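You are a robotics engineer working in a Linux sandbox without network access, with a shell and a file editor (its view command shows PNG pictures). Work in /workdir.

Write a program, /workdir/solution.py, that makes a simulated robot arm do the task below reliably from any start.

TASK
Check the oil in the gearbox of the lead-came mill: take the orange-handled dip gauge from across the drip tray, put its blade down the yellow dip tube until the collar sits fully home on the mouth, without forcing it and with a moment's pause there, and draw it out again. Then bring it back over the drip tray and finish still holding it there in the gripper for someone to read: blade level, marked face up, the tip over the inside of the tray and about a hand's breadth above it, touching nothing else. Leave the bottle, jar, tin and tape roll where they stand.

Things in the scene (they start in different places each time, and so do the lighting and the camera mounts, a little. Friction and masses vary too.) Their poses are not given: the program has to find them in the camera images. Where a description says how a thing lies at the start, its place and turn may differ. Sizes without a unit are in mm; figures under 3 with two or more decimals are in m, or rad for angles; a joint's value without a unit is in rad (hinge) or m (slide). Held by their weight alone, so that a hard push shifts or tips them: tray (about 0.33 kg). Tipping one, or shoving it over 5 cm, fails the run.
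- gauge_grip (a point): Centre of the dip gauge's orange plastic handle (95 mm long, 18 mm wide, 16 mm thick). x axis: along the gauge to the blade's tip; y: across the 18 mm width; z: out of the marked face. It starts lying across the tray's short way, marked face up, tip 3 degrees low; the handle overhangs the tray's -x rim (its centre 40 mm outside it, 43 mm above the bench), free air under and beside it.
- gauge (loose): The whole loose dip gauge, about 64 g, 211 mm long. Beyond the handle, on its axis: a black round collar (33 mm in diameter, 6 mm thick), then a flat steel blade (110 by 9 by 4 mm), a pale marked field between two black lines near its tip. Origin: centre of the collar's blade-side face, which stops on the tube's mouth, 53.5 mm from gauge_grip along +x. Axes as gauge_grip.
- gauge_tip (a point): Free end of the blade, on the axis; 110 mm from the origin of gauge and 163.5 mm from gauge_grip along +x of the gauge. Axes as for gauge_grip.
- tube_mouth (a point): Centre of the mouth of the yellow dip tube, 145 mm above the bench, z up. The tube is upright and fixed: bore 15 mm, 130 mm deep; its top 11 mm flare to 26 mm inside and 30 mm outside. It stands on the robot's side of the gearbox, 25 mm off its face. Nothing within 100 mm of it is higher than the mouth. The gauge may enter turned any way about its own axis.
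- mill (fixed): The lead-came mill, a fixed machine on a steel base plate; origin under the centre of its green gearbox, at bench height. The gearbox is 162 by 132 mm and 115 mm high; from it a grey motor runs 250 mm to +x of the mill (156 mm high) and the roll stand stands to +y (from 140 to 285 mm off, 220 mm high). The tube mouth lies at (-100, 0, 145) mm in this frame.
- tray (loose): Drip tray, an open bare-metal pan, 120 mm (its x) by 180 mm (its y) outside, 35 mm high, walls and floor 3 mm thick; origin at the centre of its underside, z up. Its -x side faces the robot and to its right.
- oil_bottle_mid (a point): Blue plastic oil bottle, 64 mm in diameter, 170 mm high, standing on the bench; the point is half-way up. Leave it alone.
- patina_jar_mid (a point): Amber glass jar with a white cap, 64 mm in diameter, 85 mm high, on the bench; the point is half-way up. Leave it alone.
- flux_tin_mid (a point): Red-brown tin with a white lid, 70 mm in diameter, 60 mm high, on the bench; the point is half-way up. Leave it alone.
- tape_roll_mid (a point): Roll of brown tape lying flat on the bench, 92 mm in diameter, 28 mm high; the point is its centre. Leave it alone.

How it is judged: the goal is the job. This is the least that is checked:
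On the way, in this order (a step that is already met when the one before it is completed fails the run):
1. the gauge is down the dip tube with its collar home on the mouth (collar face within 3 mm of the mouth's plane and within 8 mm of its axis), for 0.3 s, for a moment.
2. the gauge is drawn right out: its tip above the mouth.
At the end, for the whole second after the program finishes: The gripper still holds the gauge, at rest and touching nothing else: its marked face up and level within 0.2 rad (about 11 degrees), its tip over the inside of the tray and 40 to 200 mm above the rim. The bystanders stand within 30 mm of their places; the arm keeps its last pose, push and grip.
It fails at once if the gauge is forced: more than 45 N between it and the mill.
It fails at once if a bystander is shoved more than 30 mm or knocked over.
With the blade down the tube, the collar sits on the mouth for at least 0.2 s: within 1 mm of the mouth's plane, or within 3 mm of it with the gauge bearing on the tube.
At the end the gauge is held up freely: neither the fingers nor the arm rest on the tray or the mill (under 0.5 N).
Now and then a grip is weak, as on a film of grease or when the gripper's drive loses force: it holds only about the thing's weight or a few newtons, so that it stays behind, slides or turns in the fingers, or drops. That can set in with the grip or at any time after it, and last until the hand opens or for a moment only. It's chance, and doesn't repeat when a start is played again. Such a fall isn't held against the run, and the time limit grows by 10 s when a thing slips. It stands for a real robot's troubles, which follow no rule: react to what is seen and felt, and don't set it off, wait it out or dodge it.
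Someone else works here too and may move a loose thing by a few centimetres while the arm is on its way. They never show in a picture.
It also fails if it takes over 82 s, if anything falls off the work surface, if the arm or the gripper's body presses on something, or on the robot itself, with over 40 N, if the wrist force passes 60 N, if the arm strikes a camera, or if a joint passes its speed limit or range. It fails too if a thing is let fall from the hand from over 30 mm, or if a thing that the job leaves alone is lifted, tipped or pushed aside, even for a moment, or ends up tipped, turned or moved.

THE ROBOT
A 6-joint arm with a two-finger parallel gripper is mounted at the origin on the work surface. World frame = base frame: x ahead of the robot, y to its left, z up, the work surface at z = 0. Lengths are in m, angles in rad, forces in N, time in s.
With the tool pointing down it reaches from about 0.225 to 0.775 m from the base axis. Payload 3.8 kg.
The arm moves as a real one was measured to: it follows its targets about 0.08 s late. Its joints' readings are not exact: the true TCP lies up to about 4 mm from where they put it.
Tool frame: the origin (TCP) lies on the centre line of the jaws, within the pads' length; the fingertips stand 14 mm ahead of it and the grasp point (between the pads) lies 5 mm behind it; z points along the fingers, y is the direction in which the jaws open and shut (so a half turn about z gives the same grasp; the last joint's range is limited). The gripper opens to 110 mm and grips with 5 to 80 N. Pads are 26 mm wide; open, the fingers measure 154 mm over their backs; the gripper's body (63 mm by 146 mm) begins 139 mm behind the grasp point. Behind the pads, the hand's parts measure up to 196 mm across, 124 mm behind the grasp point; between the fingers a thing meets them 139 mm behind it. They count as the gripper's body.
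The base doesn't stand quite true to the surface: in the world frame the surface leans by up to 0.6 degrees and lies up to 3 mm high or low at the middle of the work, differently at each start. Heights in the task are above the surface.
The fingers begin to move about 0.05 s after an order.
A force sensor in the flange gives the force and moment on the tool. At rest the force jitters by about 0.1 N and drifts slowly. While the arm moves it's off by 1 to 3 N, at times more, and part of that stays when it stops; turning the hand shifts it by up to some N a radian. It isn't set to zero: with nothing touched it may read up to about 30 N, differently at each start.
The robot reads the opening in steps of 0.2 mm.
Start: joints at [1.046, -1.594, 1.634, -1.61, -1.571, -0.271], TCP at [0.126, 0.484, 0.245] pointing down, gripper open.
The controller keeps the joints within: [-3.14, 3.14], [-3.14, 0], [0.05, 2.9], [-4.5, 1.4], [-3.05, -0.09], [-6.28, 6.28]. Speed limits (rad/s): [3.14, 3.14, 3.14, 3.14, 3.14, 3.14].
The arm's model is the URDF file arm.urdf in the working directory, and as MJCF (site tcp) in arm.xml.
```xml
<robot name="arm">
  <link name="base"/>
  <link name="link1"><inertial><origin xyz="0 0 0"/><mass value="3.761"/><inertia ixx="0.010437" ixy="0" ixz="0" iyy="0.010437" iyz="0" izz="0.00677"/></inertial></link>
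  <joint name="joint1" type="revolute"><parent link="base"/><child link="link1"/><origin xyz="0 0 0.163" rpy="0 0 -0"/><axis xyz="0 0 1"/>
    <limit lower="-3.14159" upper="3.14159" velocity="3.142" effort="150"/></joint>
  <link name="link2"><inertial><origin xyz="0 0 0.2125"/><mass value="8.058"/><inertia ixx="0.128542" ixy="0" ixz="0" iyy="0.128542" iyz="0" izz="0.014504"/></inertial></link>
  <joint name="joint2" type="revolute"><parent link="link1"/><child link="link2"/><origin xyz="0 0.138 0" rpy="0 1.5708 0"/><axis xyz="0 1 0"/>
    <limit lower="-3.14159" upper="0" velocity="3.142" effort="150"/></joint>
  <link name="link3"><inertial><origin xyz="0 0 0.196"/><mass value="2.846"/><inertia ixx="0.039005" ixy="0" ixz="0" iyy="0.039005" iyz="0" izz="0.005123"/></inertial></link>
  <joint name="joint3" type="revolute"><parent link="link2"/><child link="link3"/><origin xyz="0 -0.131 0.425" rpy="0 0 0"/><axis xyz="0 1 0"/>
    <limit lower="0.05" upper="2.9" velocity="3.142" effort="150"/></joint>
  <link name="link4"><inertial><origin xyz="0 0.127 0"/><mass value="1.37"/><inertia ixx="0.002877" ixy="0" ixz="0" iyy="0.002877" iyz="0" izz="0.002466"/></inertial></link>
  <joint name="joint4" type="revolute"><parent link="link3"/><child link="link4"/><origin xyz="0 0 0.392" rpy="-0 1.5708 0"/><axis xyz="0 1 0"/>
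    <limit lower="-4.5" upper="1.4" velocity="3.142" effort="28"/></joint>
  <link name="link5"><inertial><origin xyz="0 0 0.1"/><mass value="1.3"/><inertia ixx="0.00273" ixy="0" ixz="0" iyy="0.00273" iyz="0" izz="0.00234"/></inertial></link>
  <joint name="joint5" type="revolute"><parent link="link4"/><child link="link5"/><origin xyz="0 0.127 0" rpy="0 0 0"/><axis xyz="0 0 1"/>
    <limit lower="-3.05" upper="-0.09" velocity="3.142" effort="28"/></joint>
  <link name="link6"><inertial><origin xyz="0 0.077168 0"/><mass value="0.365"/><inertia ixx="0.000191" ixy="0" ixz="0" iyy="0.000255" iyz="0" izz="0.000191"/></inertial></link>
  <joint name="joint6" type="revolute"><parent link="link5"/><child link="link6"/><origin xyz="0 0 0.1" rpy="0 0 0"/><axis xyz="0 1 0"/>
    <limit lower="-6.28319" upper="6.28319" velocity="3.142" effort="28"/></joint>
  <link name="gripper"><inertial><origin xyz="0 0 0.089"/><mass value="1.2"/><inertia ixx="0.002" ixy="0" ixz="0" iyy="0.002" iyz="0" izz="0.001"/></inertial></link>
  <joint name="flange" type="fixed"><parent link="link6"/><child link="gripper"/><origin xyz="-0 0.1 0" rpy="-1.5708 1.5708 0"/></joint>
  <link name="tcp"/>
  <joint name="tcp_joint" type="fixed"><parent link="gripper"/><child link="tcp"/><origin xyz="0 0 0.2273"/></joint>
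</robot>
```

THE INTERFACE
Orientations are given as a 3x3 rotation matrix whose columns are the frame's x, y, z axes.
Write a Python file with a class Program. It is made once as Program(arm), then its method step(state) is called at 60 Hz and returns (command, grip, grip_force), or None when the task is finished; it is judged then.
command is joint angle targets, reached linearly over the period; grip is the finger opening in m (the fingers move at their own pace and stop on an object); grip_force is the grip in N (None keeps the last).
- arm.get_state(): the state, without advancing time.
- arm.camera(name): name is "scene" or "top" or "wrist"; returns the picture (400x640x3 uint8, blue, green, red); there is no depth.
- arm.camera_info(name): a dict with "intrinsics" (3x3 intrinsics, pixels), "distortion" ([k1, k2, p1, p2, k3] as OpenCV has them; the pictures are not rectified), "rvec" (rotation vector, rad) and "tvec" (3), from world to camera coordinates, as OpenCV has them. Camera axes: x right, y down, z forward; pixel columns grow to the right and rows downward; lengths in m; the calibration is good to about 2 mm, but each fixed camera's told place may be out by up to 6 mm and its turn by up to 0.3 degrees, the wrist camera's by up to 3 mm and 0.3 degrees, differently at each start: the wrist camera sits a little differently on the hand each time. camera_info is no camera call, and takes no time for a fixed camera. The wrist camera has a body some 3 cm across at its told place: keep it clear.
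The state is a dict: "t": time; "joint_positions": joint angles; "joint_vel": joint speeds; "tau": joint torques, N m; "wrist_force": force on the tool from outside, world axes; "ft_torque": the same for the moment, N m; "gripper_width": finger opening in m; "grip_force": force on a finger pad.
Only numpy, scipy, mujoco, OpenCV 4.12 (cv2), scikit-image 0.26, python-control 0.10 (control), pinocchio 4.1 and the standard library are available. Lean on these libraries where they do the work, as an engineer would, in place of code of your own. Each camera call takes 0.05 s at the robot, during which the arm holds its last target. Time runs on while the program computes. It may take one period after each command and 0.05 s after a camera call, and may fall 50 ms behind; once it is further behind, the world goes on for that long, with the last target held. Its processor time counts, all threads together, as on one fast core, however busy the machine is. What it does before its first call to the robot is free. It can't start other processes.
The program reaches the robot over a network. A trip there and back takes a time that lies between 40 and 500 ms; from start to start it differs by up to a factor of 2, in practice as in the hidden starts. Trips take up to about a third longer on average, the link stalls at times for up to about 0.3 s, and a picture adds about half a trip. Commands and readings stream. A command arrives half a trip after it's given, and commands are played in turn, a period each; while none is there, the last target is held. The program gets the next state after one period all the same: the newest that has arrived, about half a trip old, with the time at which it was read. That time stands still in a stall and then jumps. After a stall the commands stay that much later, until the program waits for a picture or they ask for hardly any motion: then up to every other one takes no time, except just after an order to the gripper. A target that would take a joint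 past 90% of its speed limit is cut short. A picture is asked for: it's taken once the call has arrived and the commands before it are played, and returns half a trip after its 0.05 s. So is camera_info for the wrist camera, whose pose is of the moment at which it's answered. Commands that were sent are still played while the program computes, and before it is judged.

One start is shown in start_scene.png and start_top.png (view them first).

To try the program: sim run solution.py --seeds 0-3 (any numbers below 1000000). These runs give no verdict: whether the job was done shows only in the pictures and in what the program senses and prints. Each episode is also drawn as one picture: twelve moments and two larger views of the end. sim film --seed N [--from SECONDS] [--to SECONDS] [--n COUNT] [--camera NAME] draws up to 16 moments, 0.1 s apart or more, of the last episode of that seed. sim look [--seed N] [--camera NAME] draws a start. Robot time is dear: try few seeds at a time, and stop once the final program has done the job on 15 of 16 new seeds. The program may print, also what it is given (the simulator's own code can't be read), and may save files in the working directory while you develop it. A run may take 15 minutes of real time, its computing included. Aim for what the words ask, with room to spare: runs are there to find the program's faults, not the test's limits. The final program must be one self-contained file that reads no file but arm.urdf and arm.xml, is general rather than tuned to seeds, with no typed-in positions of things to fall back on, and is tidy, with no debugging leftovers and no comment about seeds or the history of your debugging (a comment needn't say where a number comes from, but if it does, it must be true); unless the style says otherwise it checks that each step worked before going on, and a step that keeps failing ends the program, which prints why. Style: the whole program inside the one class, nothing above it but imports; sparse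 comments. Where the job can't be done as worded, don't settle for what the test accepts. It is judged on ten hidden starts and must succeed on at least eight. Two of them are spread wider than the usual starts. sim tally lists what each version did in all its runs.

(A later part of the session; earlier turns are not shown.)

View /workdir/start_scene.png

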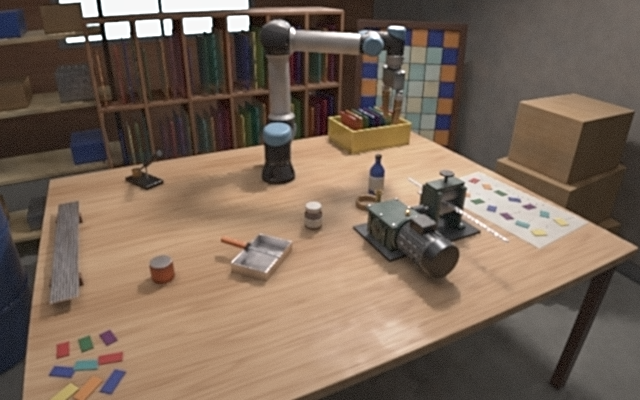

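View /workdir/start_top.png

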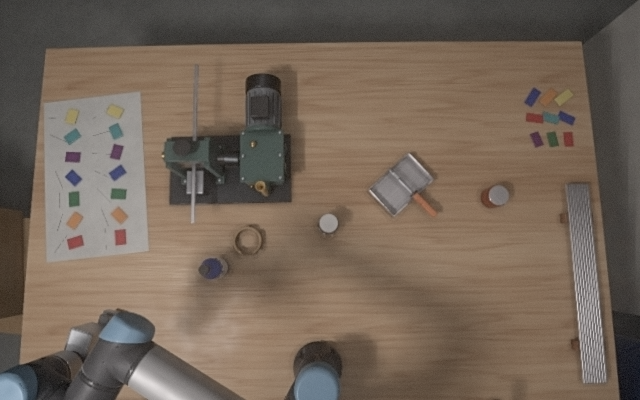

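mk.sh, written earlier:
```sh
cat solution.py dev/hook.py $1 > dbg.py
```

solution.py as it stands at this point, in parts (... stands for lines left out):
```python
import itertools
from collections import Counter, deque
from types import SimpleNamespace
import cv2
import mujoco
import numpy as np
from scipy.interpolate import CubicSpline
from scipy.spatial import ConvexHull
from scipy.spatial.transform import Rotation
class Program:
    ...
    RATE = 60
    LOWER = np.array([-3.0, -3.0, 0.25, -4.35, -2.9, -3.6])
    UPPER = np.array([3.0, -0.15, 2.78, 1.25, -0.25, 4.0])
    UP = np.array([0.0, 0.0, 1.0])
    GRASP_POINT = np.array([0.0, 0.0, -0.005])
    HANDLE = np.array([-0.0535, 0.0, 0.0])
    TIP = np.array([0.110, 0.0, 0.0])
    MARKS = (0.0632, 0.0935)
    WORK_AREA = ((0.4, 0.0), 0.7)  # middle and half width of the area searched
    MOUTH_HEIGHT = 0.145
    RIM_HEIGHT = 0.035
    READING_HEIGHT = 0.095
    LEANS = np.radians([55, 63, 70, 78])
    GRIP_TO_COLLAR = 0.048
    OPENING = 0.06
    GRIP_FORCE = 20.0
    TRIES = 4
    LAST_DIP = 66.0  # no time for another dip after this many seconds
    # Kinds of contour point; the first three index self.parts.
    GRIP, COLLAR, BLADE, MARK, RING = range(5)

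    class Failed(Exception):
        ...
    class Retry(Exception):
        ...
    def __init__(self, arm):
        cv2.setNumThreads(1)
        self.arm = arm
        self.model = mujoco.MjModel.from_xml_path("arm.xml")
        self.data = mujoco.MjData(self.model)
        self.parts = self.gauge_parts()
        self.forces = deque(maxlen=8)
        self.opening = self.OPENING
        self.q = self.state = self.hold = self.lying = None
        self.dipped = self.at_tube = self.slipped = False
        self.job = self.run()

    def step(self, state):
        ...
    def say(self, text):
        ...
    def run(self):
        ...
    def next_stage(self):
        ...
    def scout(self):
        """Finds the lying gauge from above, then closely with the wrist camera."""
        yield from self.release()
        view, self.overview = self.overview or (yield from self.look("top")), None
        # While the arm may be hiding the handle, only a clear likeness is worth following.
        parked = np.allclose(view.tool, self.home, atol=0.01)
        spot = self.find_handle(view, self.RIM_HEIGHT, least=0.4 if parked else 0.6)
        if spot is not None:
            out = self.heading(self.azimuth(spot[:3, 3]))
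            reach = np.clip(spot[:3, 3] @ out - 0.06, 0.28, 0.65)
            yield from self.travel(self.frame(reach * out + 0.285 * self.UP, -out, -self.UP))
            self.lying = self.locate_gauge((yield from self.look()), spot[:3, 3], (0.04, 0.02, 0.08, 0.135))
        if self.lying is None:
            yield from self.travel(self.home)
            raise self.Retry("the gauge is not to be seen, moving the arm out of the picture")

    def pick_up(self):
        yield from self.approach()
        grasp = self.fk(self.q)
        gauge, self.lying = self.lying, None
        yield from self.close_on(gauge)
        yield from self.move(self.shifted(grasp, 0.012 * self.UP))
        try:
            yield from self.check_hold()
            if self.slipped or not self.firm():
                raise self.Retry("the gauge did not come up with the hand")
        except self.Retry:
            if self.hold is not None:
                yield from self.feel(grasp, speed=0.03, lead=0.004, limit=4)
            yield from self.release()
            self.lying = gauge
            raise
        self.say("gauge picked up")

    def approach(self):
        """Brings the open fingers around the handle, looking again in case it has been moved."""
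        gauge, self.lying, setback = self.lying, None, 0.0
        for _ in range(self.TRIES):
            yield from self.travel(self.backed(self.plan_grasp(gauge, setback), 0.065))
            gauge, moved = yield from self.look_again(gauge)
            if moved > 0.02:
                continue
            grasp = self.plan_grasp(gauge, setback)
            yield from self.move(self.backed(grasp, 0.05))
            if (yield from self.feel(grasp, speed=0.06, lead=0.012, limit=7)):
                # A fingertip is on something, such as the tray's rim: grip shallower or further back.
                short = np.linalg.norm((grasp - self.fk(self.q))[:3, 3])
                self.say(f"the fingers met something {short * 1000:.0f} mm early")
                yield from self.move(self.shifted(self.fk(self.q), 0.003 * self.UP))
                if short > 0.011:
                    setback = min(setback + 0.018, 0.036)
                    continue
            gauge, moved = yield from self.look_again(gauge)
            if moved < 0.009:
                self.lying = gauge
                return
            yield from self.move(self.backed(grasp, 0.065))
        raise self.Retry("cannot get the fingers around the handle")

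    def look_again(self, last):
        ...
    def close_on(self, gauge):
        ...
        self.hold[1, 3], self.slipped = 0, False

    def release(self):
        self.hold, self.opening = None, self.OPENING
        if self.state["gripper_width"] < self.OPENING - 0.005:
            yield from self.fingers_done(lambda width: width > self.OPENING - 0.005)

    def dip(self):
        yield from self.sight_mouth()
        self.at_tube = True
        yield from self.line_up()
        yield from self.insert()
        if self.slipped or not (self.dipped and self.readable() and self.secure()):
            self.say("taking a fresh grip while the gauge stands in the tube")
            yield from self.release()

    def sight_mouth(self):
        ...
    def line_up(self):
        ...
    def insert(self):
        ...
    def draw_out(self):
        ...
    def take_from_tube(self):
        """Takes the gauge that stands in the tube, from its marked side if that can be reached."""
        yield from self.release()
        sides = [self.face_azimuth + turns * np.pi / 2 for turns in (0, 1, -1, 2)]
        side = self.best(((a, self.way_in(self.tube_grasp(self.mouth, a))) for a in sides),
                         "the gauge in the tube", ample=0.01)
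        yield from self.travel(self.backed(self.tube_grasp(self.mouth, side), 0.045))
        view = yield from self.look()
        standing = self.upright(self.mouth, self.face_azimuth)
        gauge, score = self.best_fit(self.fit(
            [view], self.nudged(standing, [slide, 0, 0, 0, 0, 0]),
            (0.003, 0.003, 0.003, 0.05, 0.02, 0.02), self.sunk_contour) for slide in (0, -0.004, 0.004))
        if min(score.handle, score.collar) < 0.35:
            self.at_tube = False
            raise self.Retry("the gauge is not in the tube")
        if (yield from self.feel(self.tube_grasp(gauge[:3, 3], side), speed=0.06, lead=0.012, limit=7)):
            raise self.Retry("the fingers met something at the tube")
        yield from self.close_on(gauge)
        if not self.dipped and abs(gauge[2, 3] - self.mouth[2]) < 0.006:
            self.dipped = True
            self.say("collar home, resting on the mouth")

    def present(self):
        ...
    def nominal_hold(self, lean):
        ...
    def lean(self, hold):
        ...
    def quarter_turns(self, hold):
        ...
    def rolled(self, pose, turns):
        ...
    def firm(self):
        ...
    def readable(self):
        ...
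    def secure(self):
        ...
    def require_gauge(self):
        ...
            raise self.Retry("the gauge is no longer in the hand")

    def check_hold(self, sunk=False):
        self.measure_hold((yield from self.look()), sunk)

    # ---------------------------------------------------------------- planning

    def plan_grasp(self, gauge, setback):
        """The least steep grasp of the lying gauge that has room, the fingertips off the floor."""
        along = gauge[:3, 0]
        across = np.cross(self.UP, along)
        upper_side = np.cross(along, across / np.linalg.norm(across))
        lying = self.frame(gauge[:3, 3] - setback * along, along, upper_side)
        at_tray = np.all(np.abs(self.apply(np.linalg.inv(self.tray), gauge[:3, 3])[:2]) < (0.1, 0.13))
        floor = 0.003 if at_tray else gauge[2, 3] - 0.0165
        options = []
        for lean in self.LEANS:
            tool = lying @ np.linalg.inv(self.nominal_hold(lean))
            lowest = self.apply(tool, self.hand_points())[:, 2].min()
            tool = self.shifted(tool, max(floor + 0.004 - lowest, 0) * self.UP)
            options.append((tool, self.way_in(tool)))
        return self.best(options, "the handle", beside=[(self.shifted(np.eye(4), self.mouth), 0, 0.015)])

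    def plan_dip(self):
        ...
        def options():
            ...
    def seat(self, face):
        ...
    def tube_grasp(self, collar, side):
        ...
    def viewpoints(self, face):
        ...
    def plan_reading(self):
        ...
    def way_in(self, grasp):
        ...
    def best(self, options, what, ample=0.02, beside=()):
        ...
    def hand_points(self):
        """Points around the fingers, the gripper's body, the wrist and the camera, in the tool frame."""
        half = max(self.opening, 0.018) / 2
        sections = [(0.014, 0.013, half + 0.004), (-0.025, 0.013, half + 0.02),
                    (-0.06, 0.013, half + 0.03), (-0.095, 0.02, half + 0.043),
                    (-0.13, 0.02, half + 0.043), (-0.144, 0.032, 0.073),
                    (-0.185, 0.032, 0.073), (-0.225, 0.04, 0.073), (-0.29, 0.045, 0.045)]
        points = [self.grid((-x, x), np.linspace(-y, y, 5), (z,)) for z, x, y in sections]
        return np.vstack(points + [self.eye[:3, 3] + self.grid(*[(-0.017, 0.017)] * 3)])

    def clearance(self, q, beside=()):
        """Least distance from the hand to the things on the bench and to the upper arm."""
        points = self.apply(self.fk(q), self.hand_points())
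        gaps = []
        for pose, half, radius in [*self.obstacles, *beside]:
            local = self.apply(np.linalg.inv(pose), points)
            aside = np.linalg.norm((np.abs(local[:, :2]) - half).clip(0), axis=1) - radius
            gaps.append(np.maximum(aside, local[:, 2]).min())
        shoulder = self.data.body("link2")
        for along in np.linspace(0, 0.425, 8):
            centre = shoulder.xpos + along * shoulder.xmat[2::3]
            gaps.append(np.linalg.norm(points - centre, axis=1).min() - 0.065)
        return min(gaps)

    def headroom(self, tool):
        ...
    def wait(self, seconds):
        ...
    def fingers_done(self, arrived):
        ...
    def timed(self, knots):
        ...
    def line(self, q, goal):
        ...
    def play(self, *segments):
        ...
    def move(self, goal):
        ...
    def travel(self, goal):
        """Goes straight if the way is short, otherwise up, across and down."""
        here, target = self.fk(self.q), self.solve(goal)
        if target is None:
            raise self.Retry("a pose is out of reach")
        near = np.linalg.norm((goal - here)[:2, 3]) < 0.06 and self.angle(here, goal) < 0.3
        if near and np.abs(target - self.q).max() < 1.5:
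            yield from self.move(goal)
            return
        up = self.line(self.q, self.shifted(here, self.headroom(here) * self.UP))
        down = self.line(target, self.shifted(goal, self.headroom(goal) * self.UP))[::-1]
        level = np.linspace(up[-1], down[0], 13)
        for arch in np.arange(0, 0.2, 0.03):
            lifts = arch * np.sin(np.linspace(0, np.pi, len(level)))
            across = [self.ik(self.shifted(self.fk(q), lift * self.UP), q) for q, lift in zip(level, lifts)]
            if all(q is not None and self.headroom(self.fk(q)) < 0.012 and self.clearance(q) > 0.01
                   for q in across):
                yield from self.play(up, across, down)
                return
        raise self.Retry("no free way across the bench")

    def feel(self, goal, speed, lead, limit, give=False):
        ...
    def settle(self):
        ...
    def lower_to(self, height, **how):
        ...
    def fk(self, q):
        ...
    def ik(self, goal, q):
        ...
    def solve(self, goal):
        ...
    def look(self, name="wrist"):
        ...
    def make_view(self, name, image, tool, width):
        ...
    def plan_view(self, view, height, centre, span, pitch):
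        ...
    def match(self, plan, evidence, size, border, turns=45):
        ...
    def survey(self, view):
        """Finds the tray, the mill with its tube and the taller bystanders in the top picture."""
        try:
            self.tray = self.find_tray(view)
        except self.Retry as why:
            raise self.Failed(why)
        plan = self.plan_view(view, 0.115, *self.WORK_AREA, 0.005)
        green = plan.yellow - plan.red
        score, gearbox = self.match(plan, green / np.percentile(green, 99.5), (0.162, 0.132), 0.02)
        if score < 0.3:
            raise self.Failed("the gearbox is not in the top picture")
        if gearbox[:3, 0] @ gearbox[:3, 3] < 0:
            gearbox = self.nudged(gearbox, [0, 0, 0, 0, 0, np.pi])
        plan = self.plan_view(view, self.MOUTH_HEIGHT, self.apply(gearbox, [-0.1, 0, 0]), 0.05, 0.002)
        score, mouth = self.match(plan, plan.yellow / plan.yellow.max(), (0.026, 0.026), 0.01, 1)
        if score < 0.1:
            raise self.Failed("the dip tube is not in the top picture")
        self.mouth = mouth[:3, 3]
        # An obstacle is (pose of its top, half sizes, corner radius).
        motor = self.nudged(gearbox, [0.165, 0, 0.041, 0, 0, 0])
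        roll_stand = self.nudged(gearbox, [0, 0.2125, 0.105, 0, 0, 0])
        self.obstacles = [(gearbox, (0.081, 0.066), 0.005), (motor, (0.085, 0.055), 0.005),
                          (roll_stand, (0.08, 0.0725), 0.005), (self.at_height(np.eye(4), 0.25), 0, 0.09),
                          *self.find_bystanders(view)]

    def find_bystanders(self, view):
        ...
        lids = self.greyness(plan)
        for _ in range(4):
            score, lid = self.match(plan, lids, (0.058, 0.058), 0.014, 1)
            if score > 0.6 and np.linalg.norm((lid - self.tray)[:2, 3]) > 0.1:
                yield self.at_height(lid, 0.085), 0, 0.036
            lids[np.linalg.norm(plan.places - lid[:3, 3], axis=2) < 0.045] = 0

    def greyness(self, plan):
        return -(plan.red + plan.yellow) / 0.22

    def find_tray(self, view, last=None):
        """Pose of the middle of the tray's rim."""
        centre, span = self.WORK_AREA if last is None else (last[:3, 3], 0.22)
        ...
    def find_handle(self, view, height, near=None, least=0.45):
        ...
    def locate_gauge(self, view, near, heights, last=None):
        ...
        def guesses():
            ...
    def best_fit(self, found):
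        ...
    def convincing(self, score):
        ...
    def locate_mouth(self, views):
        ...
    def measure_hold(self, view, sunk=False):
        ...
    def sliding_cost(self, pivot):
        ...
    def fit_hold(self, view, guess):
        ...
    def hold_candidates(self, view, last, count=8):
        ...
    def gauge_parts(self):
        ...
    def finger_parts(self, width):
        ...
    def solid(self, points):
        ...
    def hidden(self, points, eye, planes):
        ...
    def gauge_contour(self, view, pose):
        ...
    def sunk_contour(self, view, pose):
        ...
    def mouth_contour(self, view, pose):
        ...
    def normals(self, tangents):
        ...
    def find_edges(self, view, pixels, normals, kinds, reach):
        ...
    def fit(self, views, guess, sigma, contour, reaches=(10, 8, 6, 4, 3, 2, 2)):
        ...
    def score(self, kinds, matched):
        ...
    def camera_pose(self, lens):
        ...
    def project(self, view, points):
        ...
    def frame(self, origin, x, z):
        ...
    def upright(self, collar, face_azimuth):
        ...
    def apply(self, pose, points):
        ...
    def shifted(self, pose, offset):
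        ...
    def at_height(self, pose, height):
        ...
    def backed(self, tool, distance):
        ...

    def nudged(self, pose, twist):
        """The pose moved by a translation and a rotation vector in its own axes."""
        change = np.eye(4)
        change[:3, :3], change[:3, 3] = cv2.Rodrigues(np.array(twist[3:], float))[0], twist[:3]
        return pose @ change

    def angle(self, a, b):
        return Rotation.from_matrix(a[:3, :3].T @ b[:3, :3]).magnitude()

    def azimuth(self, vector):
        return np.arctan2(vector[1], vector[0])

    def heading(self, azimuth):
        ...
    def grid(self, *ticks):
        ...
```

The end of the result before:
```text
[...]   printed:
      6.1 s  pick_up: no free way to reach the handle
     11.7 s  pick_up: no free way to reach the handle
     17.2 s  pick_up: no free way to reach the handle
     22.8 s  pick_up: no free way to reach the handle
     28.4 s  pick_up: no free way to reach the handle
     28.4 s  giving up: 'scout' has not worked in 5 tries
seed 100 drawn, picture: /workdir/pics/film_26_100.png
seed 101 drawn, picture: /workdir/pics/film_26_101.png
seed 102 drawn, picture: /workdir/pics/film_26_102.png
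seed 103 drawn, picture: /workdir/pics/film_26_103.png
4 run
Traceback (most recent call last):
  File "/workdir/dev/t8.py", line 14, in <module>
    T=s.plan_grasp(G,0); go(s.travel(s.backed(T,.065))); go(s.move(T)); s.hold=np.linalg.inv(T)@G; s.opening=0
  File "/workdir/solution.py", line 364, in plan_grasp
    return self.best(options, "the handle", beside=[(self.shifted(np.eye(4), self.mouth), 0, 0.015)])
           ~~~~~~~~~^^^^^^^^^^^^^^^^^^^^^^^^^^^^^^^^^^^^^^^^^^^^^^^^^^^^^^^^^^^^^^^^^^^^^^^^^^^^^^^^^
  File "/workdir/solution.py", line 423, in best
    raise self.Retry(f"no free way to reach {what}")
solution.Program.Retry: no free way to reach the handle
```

```bash
cd /workdir; f=$(sim look --seed 103 --camera top | awk '{print $2}'); cp $f dev/top_103.png
cat > dev/t9.py <<'E'
import sys; sys.path.insert(0,'.')
from solution import *; import pickle
np.set_printoptions(precision=0,suppress=True)
s=Program(None); p=pickle.load(open('dev/p0.pkl','rb')); s.lens={k:p[k][1] for k in p}
q0=np.array([1.0457,-1.5943,1.6338,-1.6103,-1.5708,-0.2713]); s.eye=np.linalg.inv(s.fk(q0))@s.camera_pose(s.lens['wrist']); o=[]
for i in [*range(72),103]:
    s.q=q0.copy(); s.hold=None; s.opening=.06
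    im=cv2.undistort(cv2.imread(f'dev/top_{i}.png'),s.lens['top']['intrinsics'],s.lens['top']['distortion'])
    v=s.make_view('top',im,s.fk(s.q),.11); s.survey(v); h=s.find_handle(v,.035)
    if h[0,0]<0: h=s.nudged(h,[0,0,0,0,0,np.pi])
    h=s.at_height(h,.043); G=s.nudged(h,[.0535,0,0,0,.04,0])
    c=[s.clearance(s.solve(G@np.linalg.inv(s.nominal_hold(l)))) for l in s.LEANS]
    if c[0]<.03:
        print(i,np.array(c)*1e3,[(s.apply(np.linalg.inv(h),T[:3,3])[:2]*1e3,round(T[2,3],3)) for T,_,_ in s.obstacles[4:] if np.linalg.norm((T-h)[:2,3])<.16])
        for T,hh,r in s.obstacles[4:]: cv2.polylines(im,[s.project(v,s.apply(T,np.array([r*s.heading(a) for a in np.arange(12)*np.pi/6]))).round().astype(np.int32)],True,(0,255,255))
        u,w=s.project(v,h[:3,3]).astype(int); o.append(cv2.resize(im[w-80:w+70,u-75:u+75],None,fx=2.5,fy=2.5))
while len(o)%5:o.append(o[0]*0)
cv2.imwrite('m.png',np.vstack([np.hstack(o[i:i+5]) for i in range(0,len(o),5)]))
E
OMP_NUM_THREADS=1 python dev/t9.py
```

View /workdir/m.png

View /workdir/pics/film_26_103.png

```text
6 [28. 27. 29. 36.] [(array([ -82., -134.]), np.float64(0.17))]
9 [25. 32. 36. 41.] [(array([ -79., -106.]), np.float64(0.085))]
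20 [24. 30. 35. 42.] [(array([-93., -45.]), np.float64(0.085))]
27 [25. 33. 40. 45.] [(array([-70., 125.]), np.float64(0.085))]
37 [25. 31. 31. 33.] [(array([-34., 126.]), np.float64(0.085))]
47 [25. 28. 28. 29.] [(array([ -29., -124.]), np.float64(0.085))]
48 [21. 22. 22. 24.] [(array([ -35., -117.]), np.float64(0.085))]
49 [ 9. 25. 37. 58.] [(array([-147.,  -50.]), np.float64(0.17))]
51 [-29. -29. -25. -18.] [(array([-32., -56.]), np.float64(0.17))]
52 [18. 18. 20. 28.] [(array([-83., 125.]), np.float64(0.17)), (array([-80., 120.]), np.float64(0.085))]
60 [18. 18. 18. 23.] [(array([ -74., -125.]), np.float64(0.17))]
64 [30. 29. 29. 29.] [(array([  -1., -124.]), np.float64(0.085))]
66 [-3. -3. -2. -1.] [(array([-30.,  79.]), np.float64(0.085))]
103 [0. 1. 1. 1.] [(array([-11., -87.]), np.float64(0.085))]
```

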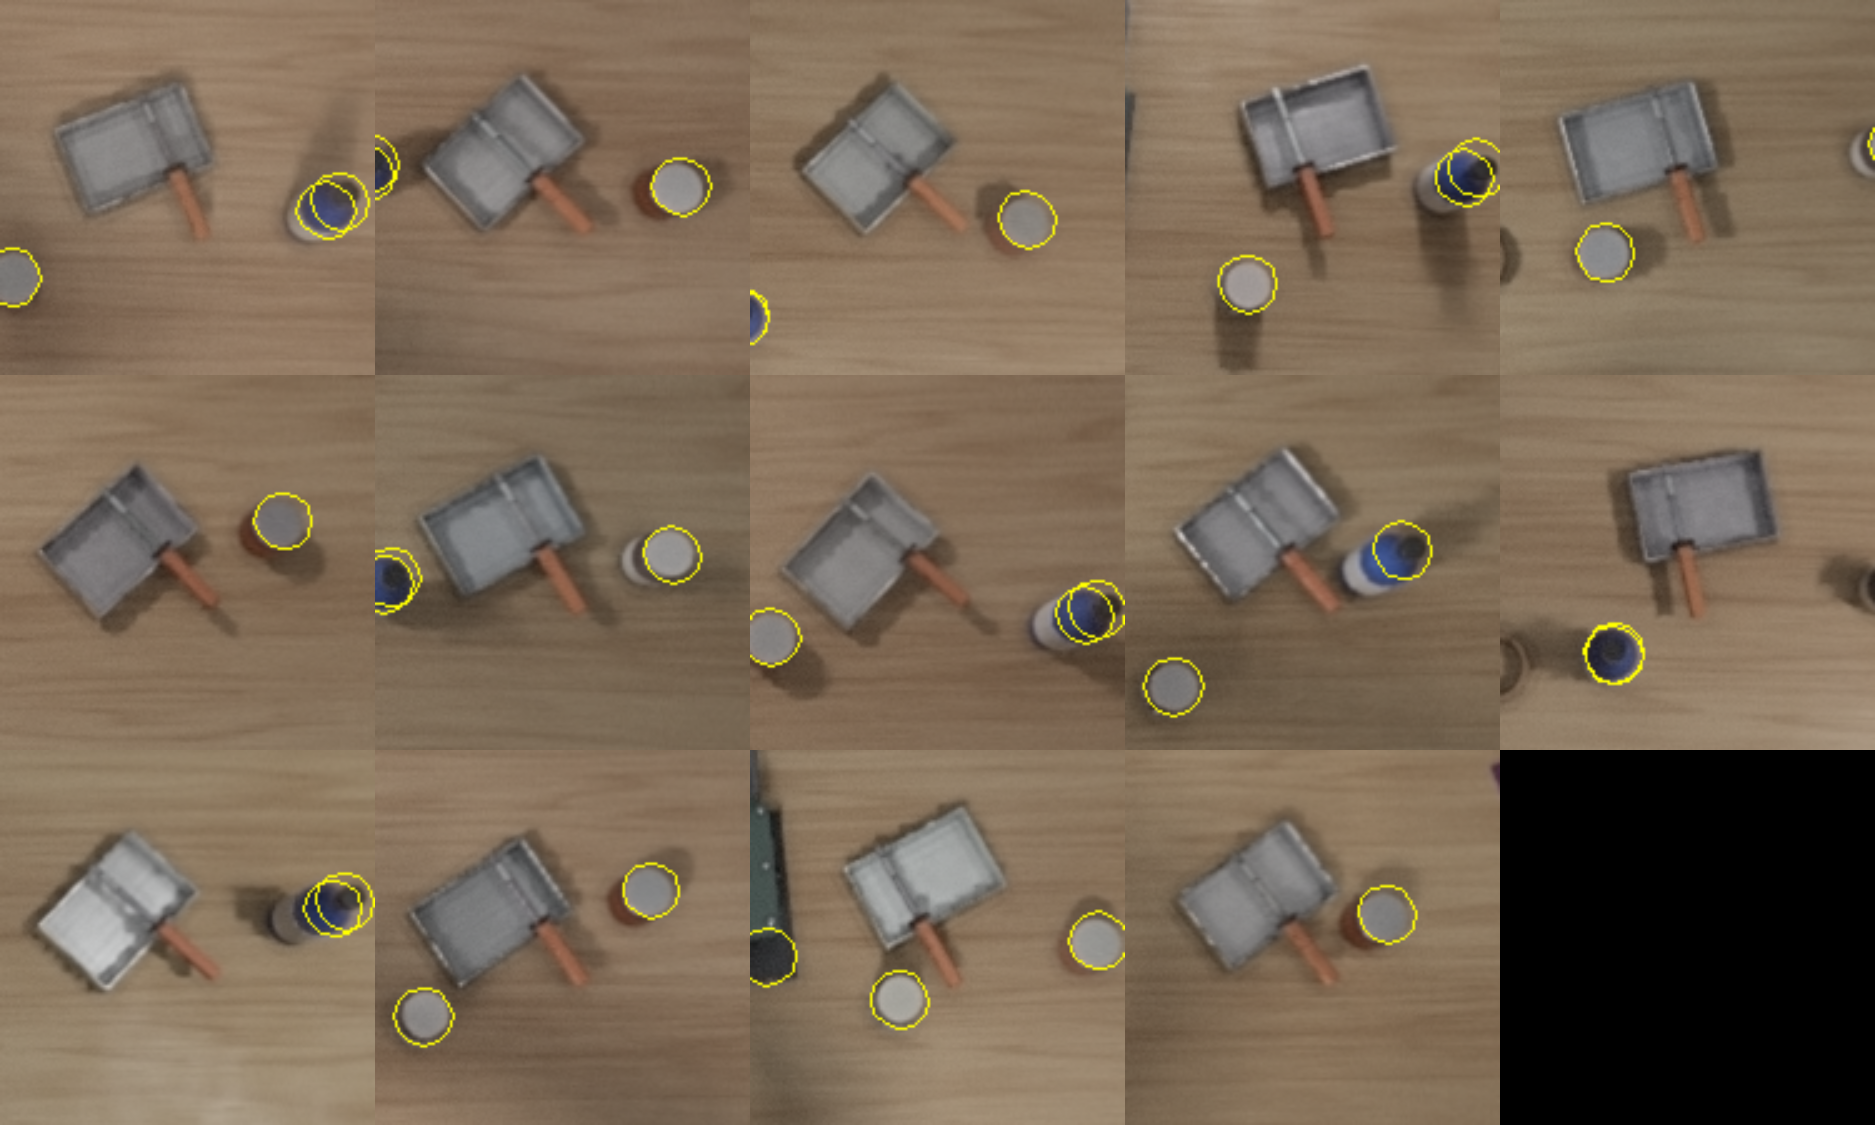

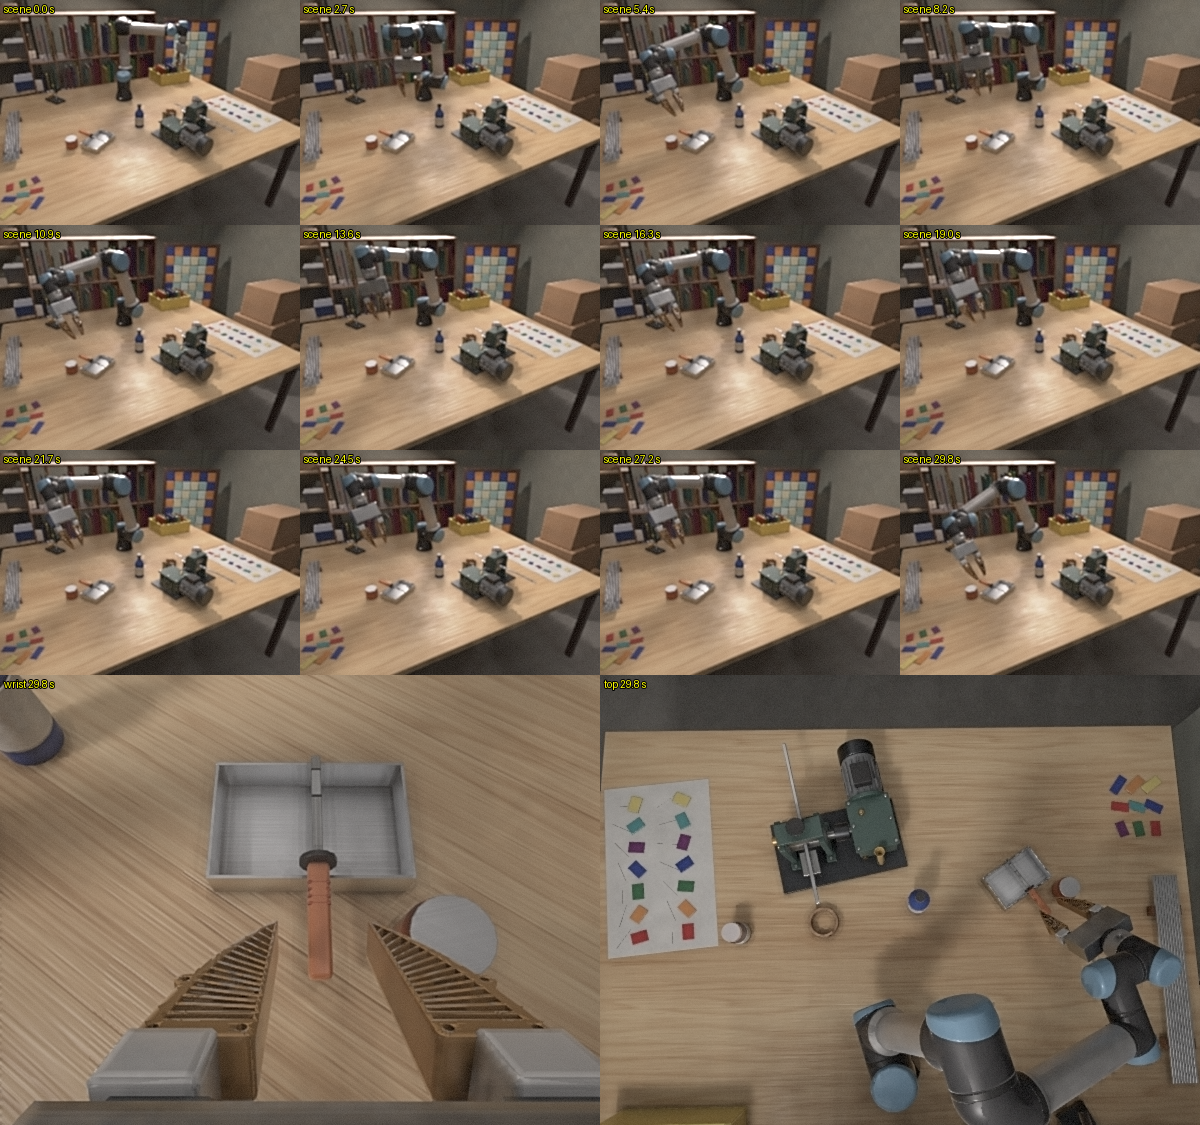

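```bash
cd /workdir; python - <<'E'
s=open('solution.py').read()
def rep(a,b):
    global s
    assert s.count(a)==1,(a,s.count(a)); s=s.replace(a,b)
def between(a,b,new):
    global s
    i=s.index(a); j=s.index(b,i); s=s[:i]+new+s[j:]
rep("    OPENING = 0.06\n","    WIDE, NARROW = 0.06, 0.03\n")
rep("        self.opening = self.OPENING\n","        self.opening = self.gape = self.WIDE\n")
between("        self.hold, self.opening = None, self.OPENING","    def dip(",'''        self.hold, self.opening = None, self.gape
        if abs(self.state["gripper_width"] - self.gape) > 0.003:
            yield from self.fingers_done(lambda width: abs(width - self.gape) < 0.003)

''')
rep("""        yield from self.release()
        view, self.overview""","""        if self.overview is None:
            yield from self.release()
        view, self.overview""")
rep("""            self.lying = self.locate_gauge((yield from self.look()), spot[:3, 3], (0.04, 0.02, 0.08, 0.135))
""","""            view = yield from self.look()
            self.lying = self.locate_gauge(view, spot[:3, 3], (0.04, 0.02, 0.08, 0.135))
            self.update_bystanders(view, spot)
""")
rep("""        gauge, self.lying, setback = self.lying, None, 0.0
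        for _ in range(self.TRIES):
""","""        gauge, self.lying, setback = self.lying, None, 0.0
        for _ in range(self.TRIES):
            if self.crowded(gauge):
                self.opening = self.gape = self.NARROW
""")
rep("""    def dip(self):
""","""    def dip(self):
        self.gape = self.WIDE
""")
rep("""    def plan_grasp(""","""    def crowded(self, gauge):
        return any(np.linalg.norm((pose[:3, 3] - self.apply(gauge, self.HANDLE))[:2]) < 0.1 + top_radius + pose[2, 3] / 4
                   for pose, _, top_radius in self.bystanders)

    def plan_grasp(""".replace("""any(np.linalg.norm((pose[:3, 3] - self.apply(gauge, self.HANDLE))[:2]) < 0.1 + top_radius + pose[2, 3] / 4
                   for pose, _, top_radius in self.bystanders)""","""any(np.linalg.norm((pose[:3, 3] - self.apply(gauge, self.HANDLE))[:2]) < 0.11 + 0.3 * pose[2, 3]
                   for pose, _, _ in self.bystanders)"""))
rep("[*self.obstacles, *beside]","[*self.fixtures, *self.bystanders, *beside]")
between("        self.obstacles = [(gearbox","    def greyness(",'''        self.fixtures = [(gearbox, (0.081, 0.066), 0.005), (motor, (0.085, 0.055), 0.005),
                         (roll_stand, (0.08, 0.0725), 0.005), (self.at_height(np.eye(4), 0.25), 0, 0.09)]
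        self.bystanders = self.find_bystanders(view, *self.WORK_AREA, 0.004)

    def find_bystanders(self, view, *area):
        """The bottle by its blue, and the jar and the tin by their lids, as obstacles."""
        found = []
        plan = self.plan_view(view, 0.1, *area)
        score, bottle = self.match(plan, (-plan.yellow - 0.25) / 0.2, (0.056, 0.056), 0.015, 1)
        if score > 0.25:
            found.append((self.at_height(bottle, 0.17), 0, 0.033))
        plan = self.plan_view(view, 0.072, *area)
        lids = self.greyness(plan)
        for _ in range(4):
            score, lid = self.match(plan, lids, (0.058, 0.058), 0.014, 1)
            if score > 0.6 and self.apart(lid, self.tray) > 0.09 and all(self.apart(lid, b[0]) > 0.05 for b in found):
                found.append((self.at_height(lid, 0.085), 0, 0.035))
            lids[np.linalg.norm(plan.places - lid[:3, 3], axis=2) < 0.045] = 0
        return found

    def update_bystanders(self, view, spot):
        """Takes the places of those around the handle from the closer wrist picture."""
        near = [b for b in self.find_bystanders(view, spot[:3, 3], 0.21, 0.002) if self.apart(b[0], spot) < 0.15]
        for fresh in near:
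            self.bystanders = [b for b in self.bystanders if b[2] != fresh[2] or self.apart(b[0], fresh[0]) > 0.04]
        self.bystanders += near

''')
rep("""        return any(np.linalg.norm((pose[:3, 3] - self.apply(gauge, self.HANDLE))[:2]) < 0.11 + 0.3 * pose[2, 3]
                   for pose, _, _ in self.bystanders)""","""        handle = self.nudged(gauge, np.r_[self.HANDLE, 0, 0, 0])
        return any(self.apart(top, handle) < 0.11 + 0.3 * top[2, 3] for top, _, _ in self.bystanders)""")
rep("near = np.linalg.norm((goal - here)[:2, 3]) < 0.06 and","near = self.apart(here, goal) < 0.06 and")
rep("""    def angle(""",'''    def apart(self, a, b):
        """Horizontal distance between two poses."""
        return np.linalg.norm((a - b)[:2, 3])

    def angle(''')
between("        half = max(self.opening, 0.018) / 2","    def clearance(",'''        half = max(self.opening, 0.018) / 2
        behind, thickness, width = np.transpose([
            (-0.014, 0.013, half + 0.004), (0.025, 0.013, half + 0.022), (0.06, 0.013, half + 0.033),
            (0.095, 0.02, half + 0.043), (0.14, 0.02, half + 0.043), (0.144, 0.032, 0.073),
            (0.225, 0.04, 0.073), (0.29, 0.045, 0.045)])
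        z = np.union1d(behind, np.arange(0, 0.29, 0.015))
        sections = np.column_stack([np.interp(z, behind, thickness), np.interp(z, behind, width), -z])
        points = sections[:, None] * self.grid((-1, 0, 1), np.linspace(-1, 1, 7), (1,))
        return np.vstack([*points, self.eye[:3, 3] + self.grid(*[(-0.017, 0.017)] * 3)])

''')
rep('''return self.best(options, "the handle", beside=[(self.shifted(np.eye(4), self.mouth), 0, 0.015)])''','''tube = self.shifted(np.eye(4), self.mouth), 0, 0.015
        return self.best(options, "the handle", ample=0.012, beside=[tube])''')
open('solution.py','w').write(s)
s=open('dev/hook.py').read()
s+='''    def plan_grasp(s,g,sb):
        h=s.nudged(g,np.r_[s.HANDLE,0,0,0]); print('   near',[(s.apply(np.linalg.inv(h),[*T[:2,3],h[2,3]])[:2]*1e3,T[2,3]) for T,_,_ in s.bystanders if s.apart(T,h)<.17],s.opening,[round(1e3*s.clearance(s.solve(g@np.linalg.inv(s.nominal_hold(l))))) for l in s.LEANS if s.solve(g@np.linalg.inv(s.nominal_hold(l))) is not None])
        return super().plan_grasp(g,sb)
'''
open('dev/hook.py','w').write(s)
E
sh mk.sh; sim run dbg.py --seeds 51 | grep -v 'feel False' | head -50;  sim run dbg.py --seeds 103 | grep -v 'feel False'
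```

```text
seed 51: ran (14.22 s, 0.9 s of it while the program computed)
  peaks (forces smoothed over 0.04 s; joint_speed as a share of its limit): {'wrist_N': 2.94, 'joint_speed': 0.55}
  printed:
    tag 5732
      3.6 s     gauge #1 [ 523.8  -374.54   32.16] pitch -0.2 [0.77 0.9  0.46 0.98 1.91]
       near [(array([-34.  , -70.29]), np.float64(0.17))] 0.03 [-20, -20, -20, -20]
      3.6 s  pick_up: no free way to reach the handle
      5.5 s     gauge #3 [ 523.71 -374.64   32.45] pitch -0.1 [0.78 0.88 0.45 0.99 1.9 ]
       near [(array([-33.71, -69.72]), np.float64(0.17))] 0.03 [-21, -21, -21, -21]
      5.5 s  pick_up: no free way to reach the handle
      8.2 s  scout: the gauge is not to be seen, moving the arm out of the picture
     11.4 s     gauge #6 [ 523.84 -374.46   32.09] pitch -0.4 [0.78 0.9  0.46 0.98 1.92]
       near [(array([-34.08, -70.33]), np.float64(0.17))] 0.03 [-20, -20, -20, -20]
     11.4 s  pick_up: no free way to reach the handle
     12.7 s     gauge #8 [ 523.69 -374.69   32.56] pitch -0.1 [0.79 0.89 0.46 0.99 1.92]
       near [(array([-33.68, -69.69]), np.float64(0.17))] 0.03 [-21, -21, -21, -21]
     12.7 s  pick_up: no free way to reach the handle
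     12.7 s  giving up: 'scout' has not worked in 5 tries
seed 51 drawn, picture: /workdir/pics/film_27_51.png
1 run
seed 103: ran (40.48 s, 0.57 s of it while the program computed)
  peaks (forces smoothed over 0.04 s; joint_speed as a share of its limit): {'wrist_N': 9.15, 'joint_speed': 0.65}
  printed:
    tag 3918
      3.4 s     gauge #1 [ 478.45 -449.3    39.53] pitch -2.5 [0.63 0.77 0.25 0.99 1.45]
       near [(array([-14.72, -96.68]), np.float64(0.085))] 0.03 [13, 14, 14, 14]
      6.0 s     gauge #2 [ 484.98 -448.75   37.99] pitch -2.2 [0.67 0.93 0.33 0.97 1.7 ]
       near [(array([-20.55, -93.45]), np.float64(0.085))] 0.03 [11, 10, 11, 11]
      9.1 s     gauge #3 [ 483.66 -449.6    39.66] pitch -2.4 [0.67 0.78 0.56 0.9  1.72]
     10.1 s     hold #4 moved 2.7 lean 78.0 q0 gp [-46.54   3.25  -1.23] [0.52 0.73 0.36 0.93 1.34] F 20.0
     10.9 s     hold #5 moved 0.8 lean 77.7 q0 gp [-46.52   0.15  -1.4 ] [0.77 0.72 0.47 0.91 1.68] F 20.0
     10.9 s  gauge picked up
     14.1 s     hold #6 moved 1.3 lean 77.8 q0 gp [-46.41   0.43  -2.38] [0.9  0.63 0.66 0.9  1.88] F 20.0
     15.5 s     hold #7 moved 0.2 lean 77.8 q0 gp [-46.46   0.48  -2.36] [0.91 0.69 0.63 0.98 2.01] F 20.0
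     15.5 s     mouth [616.5   41.58 141.84] from [617.12  39.89 145.  ] 0.91
     16.7 s     hold #8 moved 0.2 lean 77.7 q0 gp [-46.55   0.48  -2.51] [0.91 0.75 0.69 0.83 1.99] F 20.0
     25.1 s     feel True left [-0.    0.    7.54] maxF [0.56 0.56 4.73]
     26.3 s     hold #9 moved 0.3 lean 77.7 q0 gp [-46.27   0.4   -2.51] [0.89 0.76 0.   0.   1.05] F 20.0
     26.3 s  collar home
     26.3 s  taking a fresh grip while the gauge stands in the tube
     31.5 s     hold #11 moved 0.4 lean 54.7 q0 gp [-48.16   0.28  -0.55] [0.89 0.75 0.   0.   1.04] F 3.2
     34.4 s     hold #12 moved 0.3 lean 54.7 q0 gp [-48.18   0.09  -0.06] [0.87 0.79 0.93 0.95 2.34] F 20.0
     34.4 s  gauge drawn out
     37.9 s     hold #13 moved 1.8 lean 54.7 q0 gp [-48.63  -0.15   1.54] [0.87 0.96 0.48 0.98 2.09] F 20.0
     39.1 s     hold #14 moved 0.1 lean 54.7 q0 gp [-48.65  -0.17   1.61] [0.83 0.86 0.54 0.99 2.04] F 20.0
     39.1 s  holding the gauge level, its tip 95 mm above the tray's rim
seed 103 drawn, picture: /workdir/pics/film_28_103.png
1 run
```

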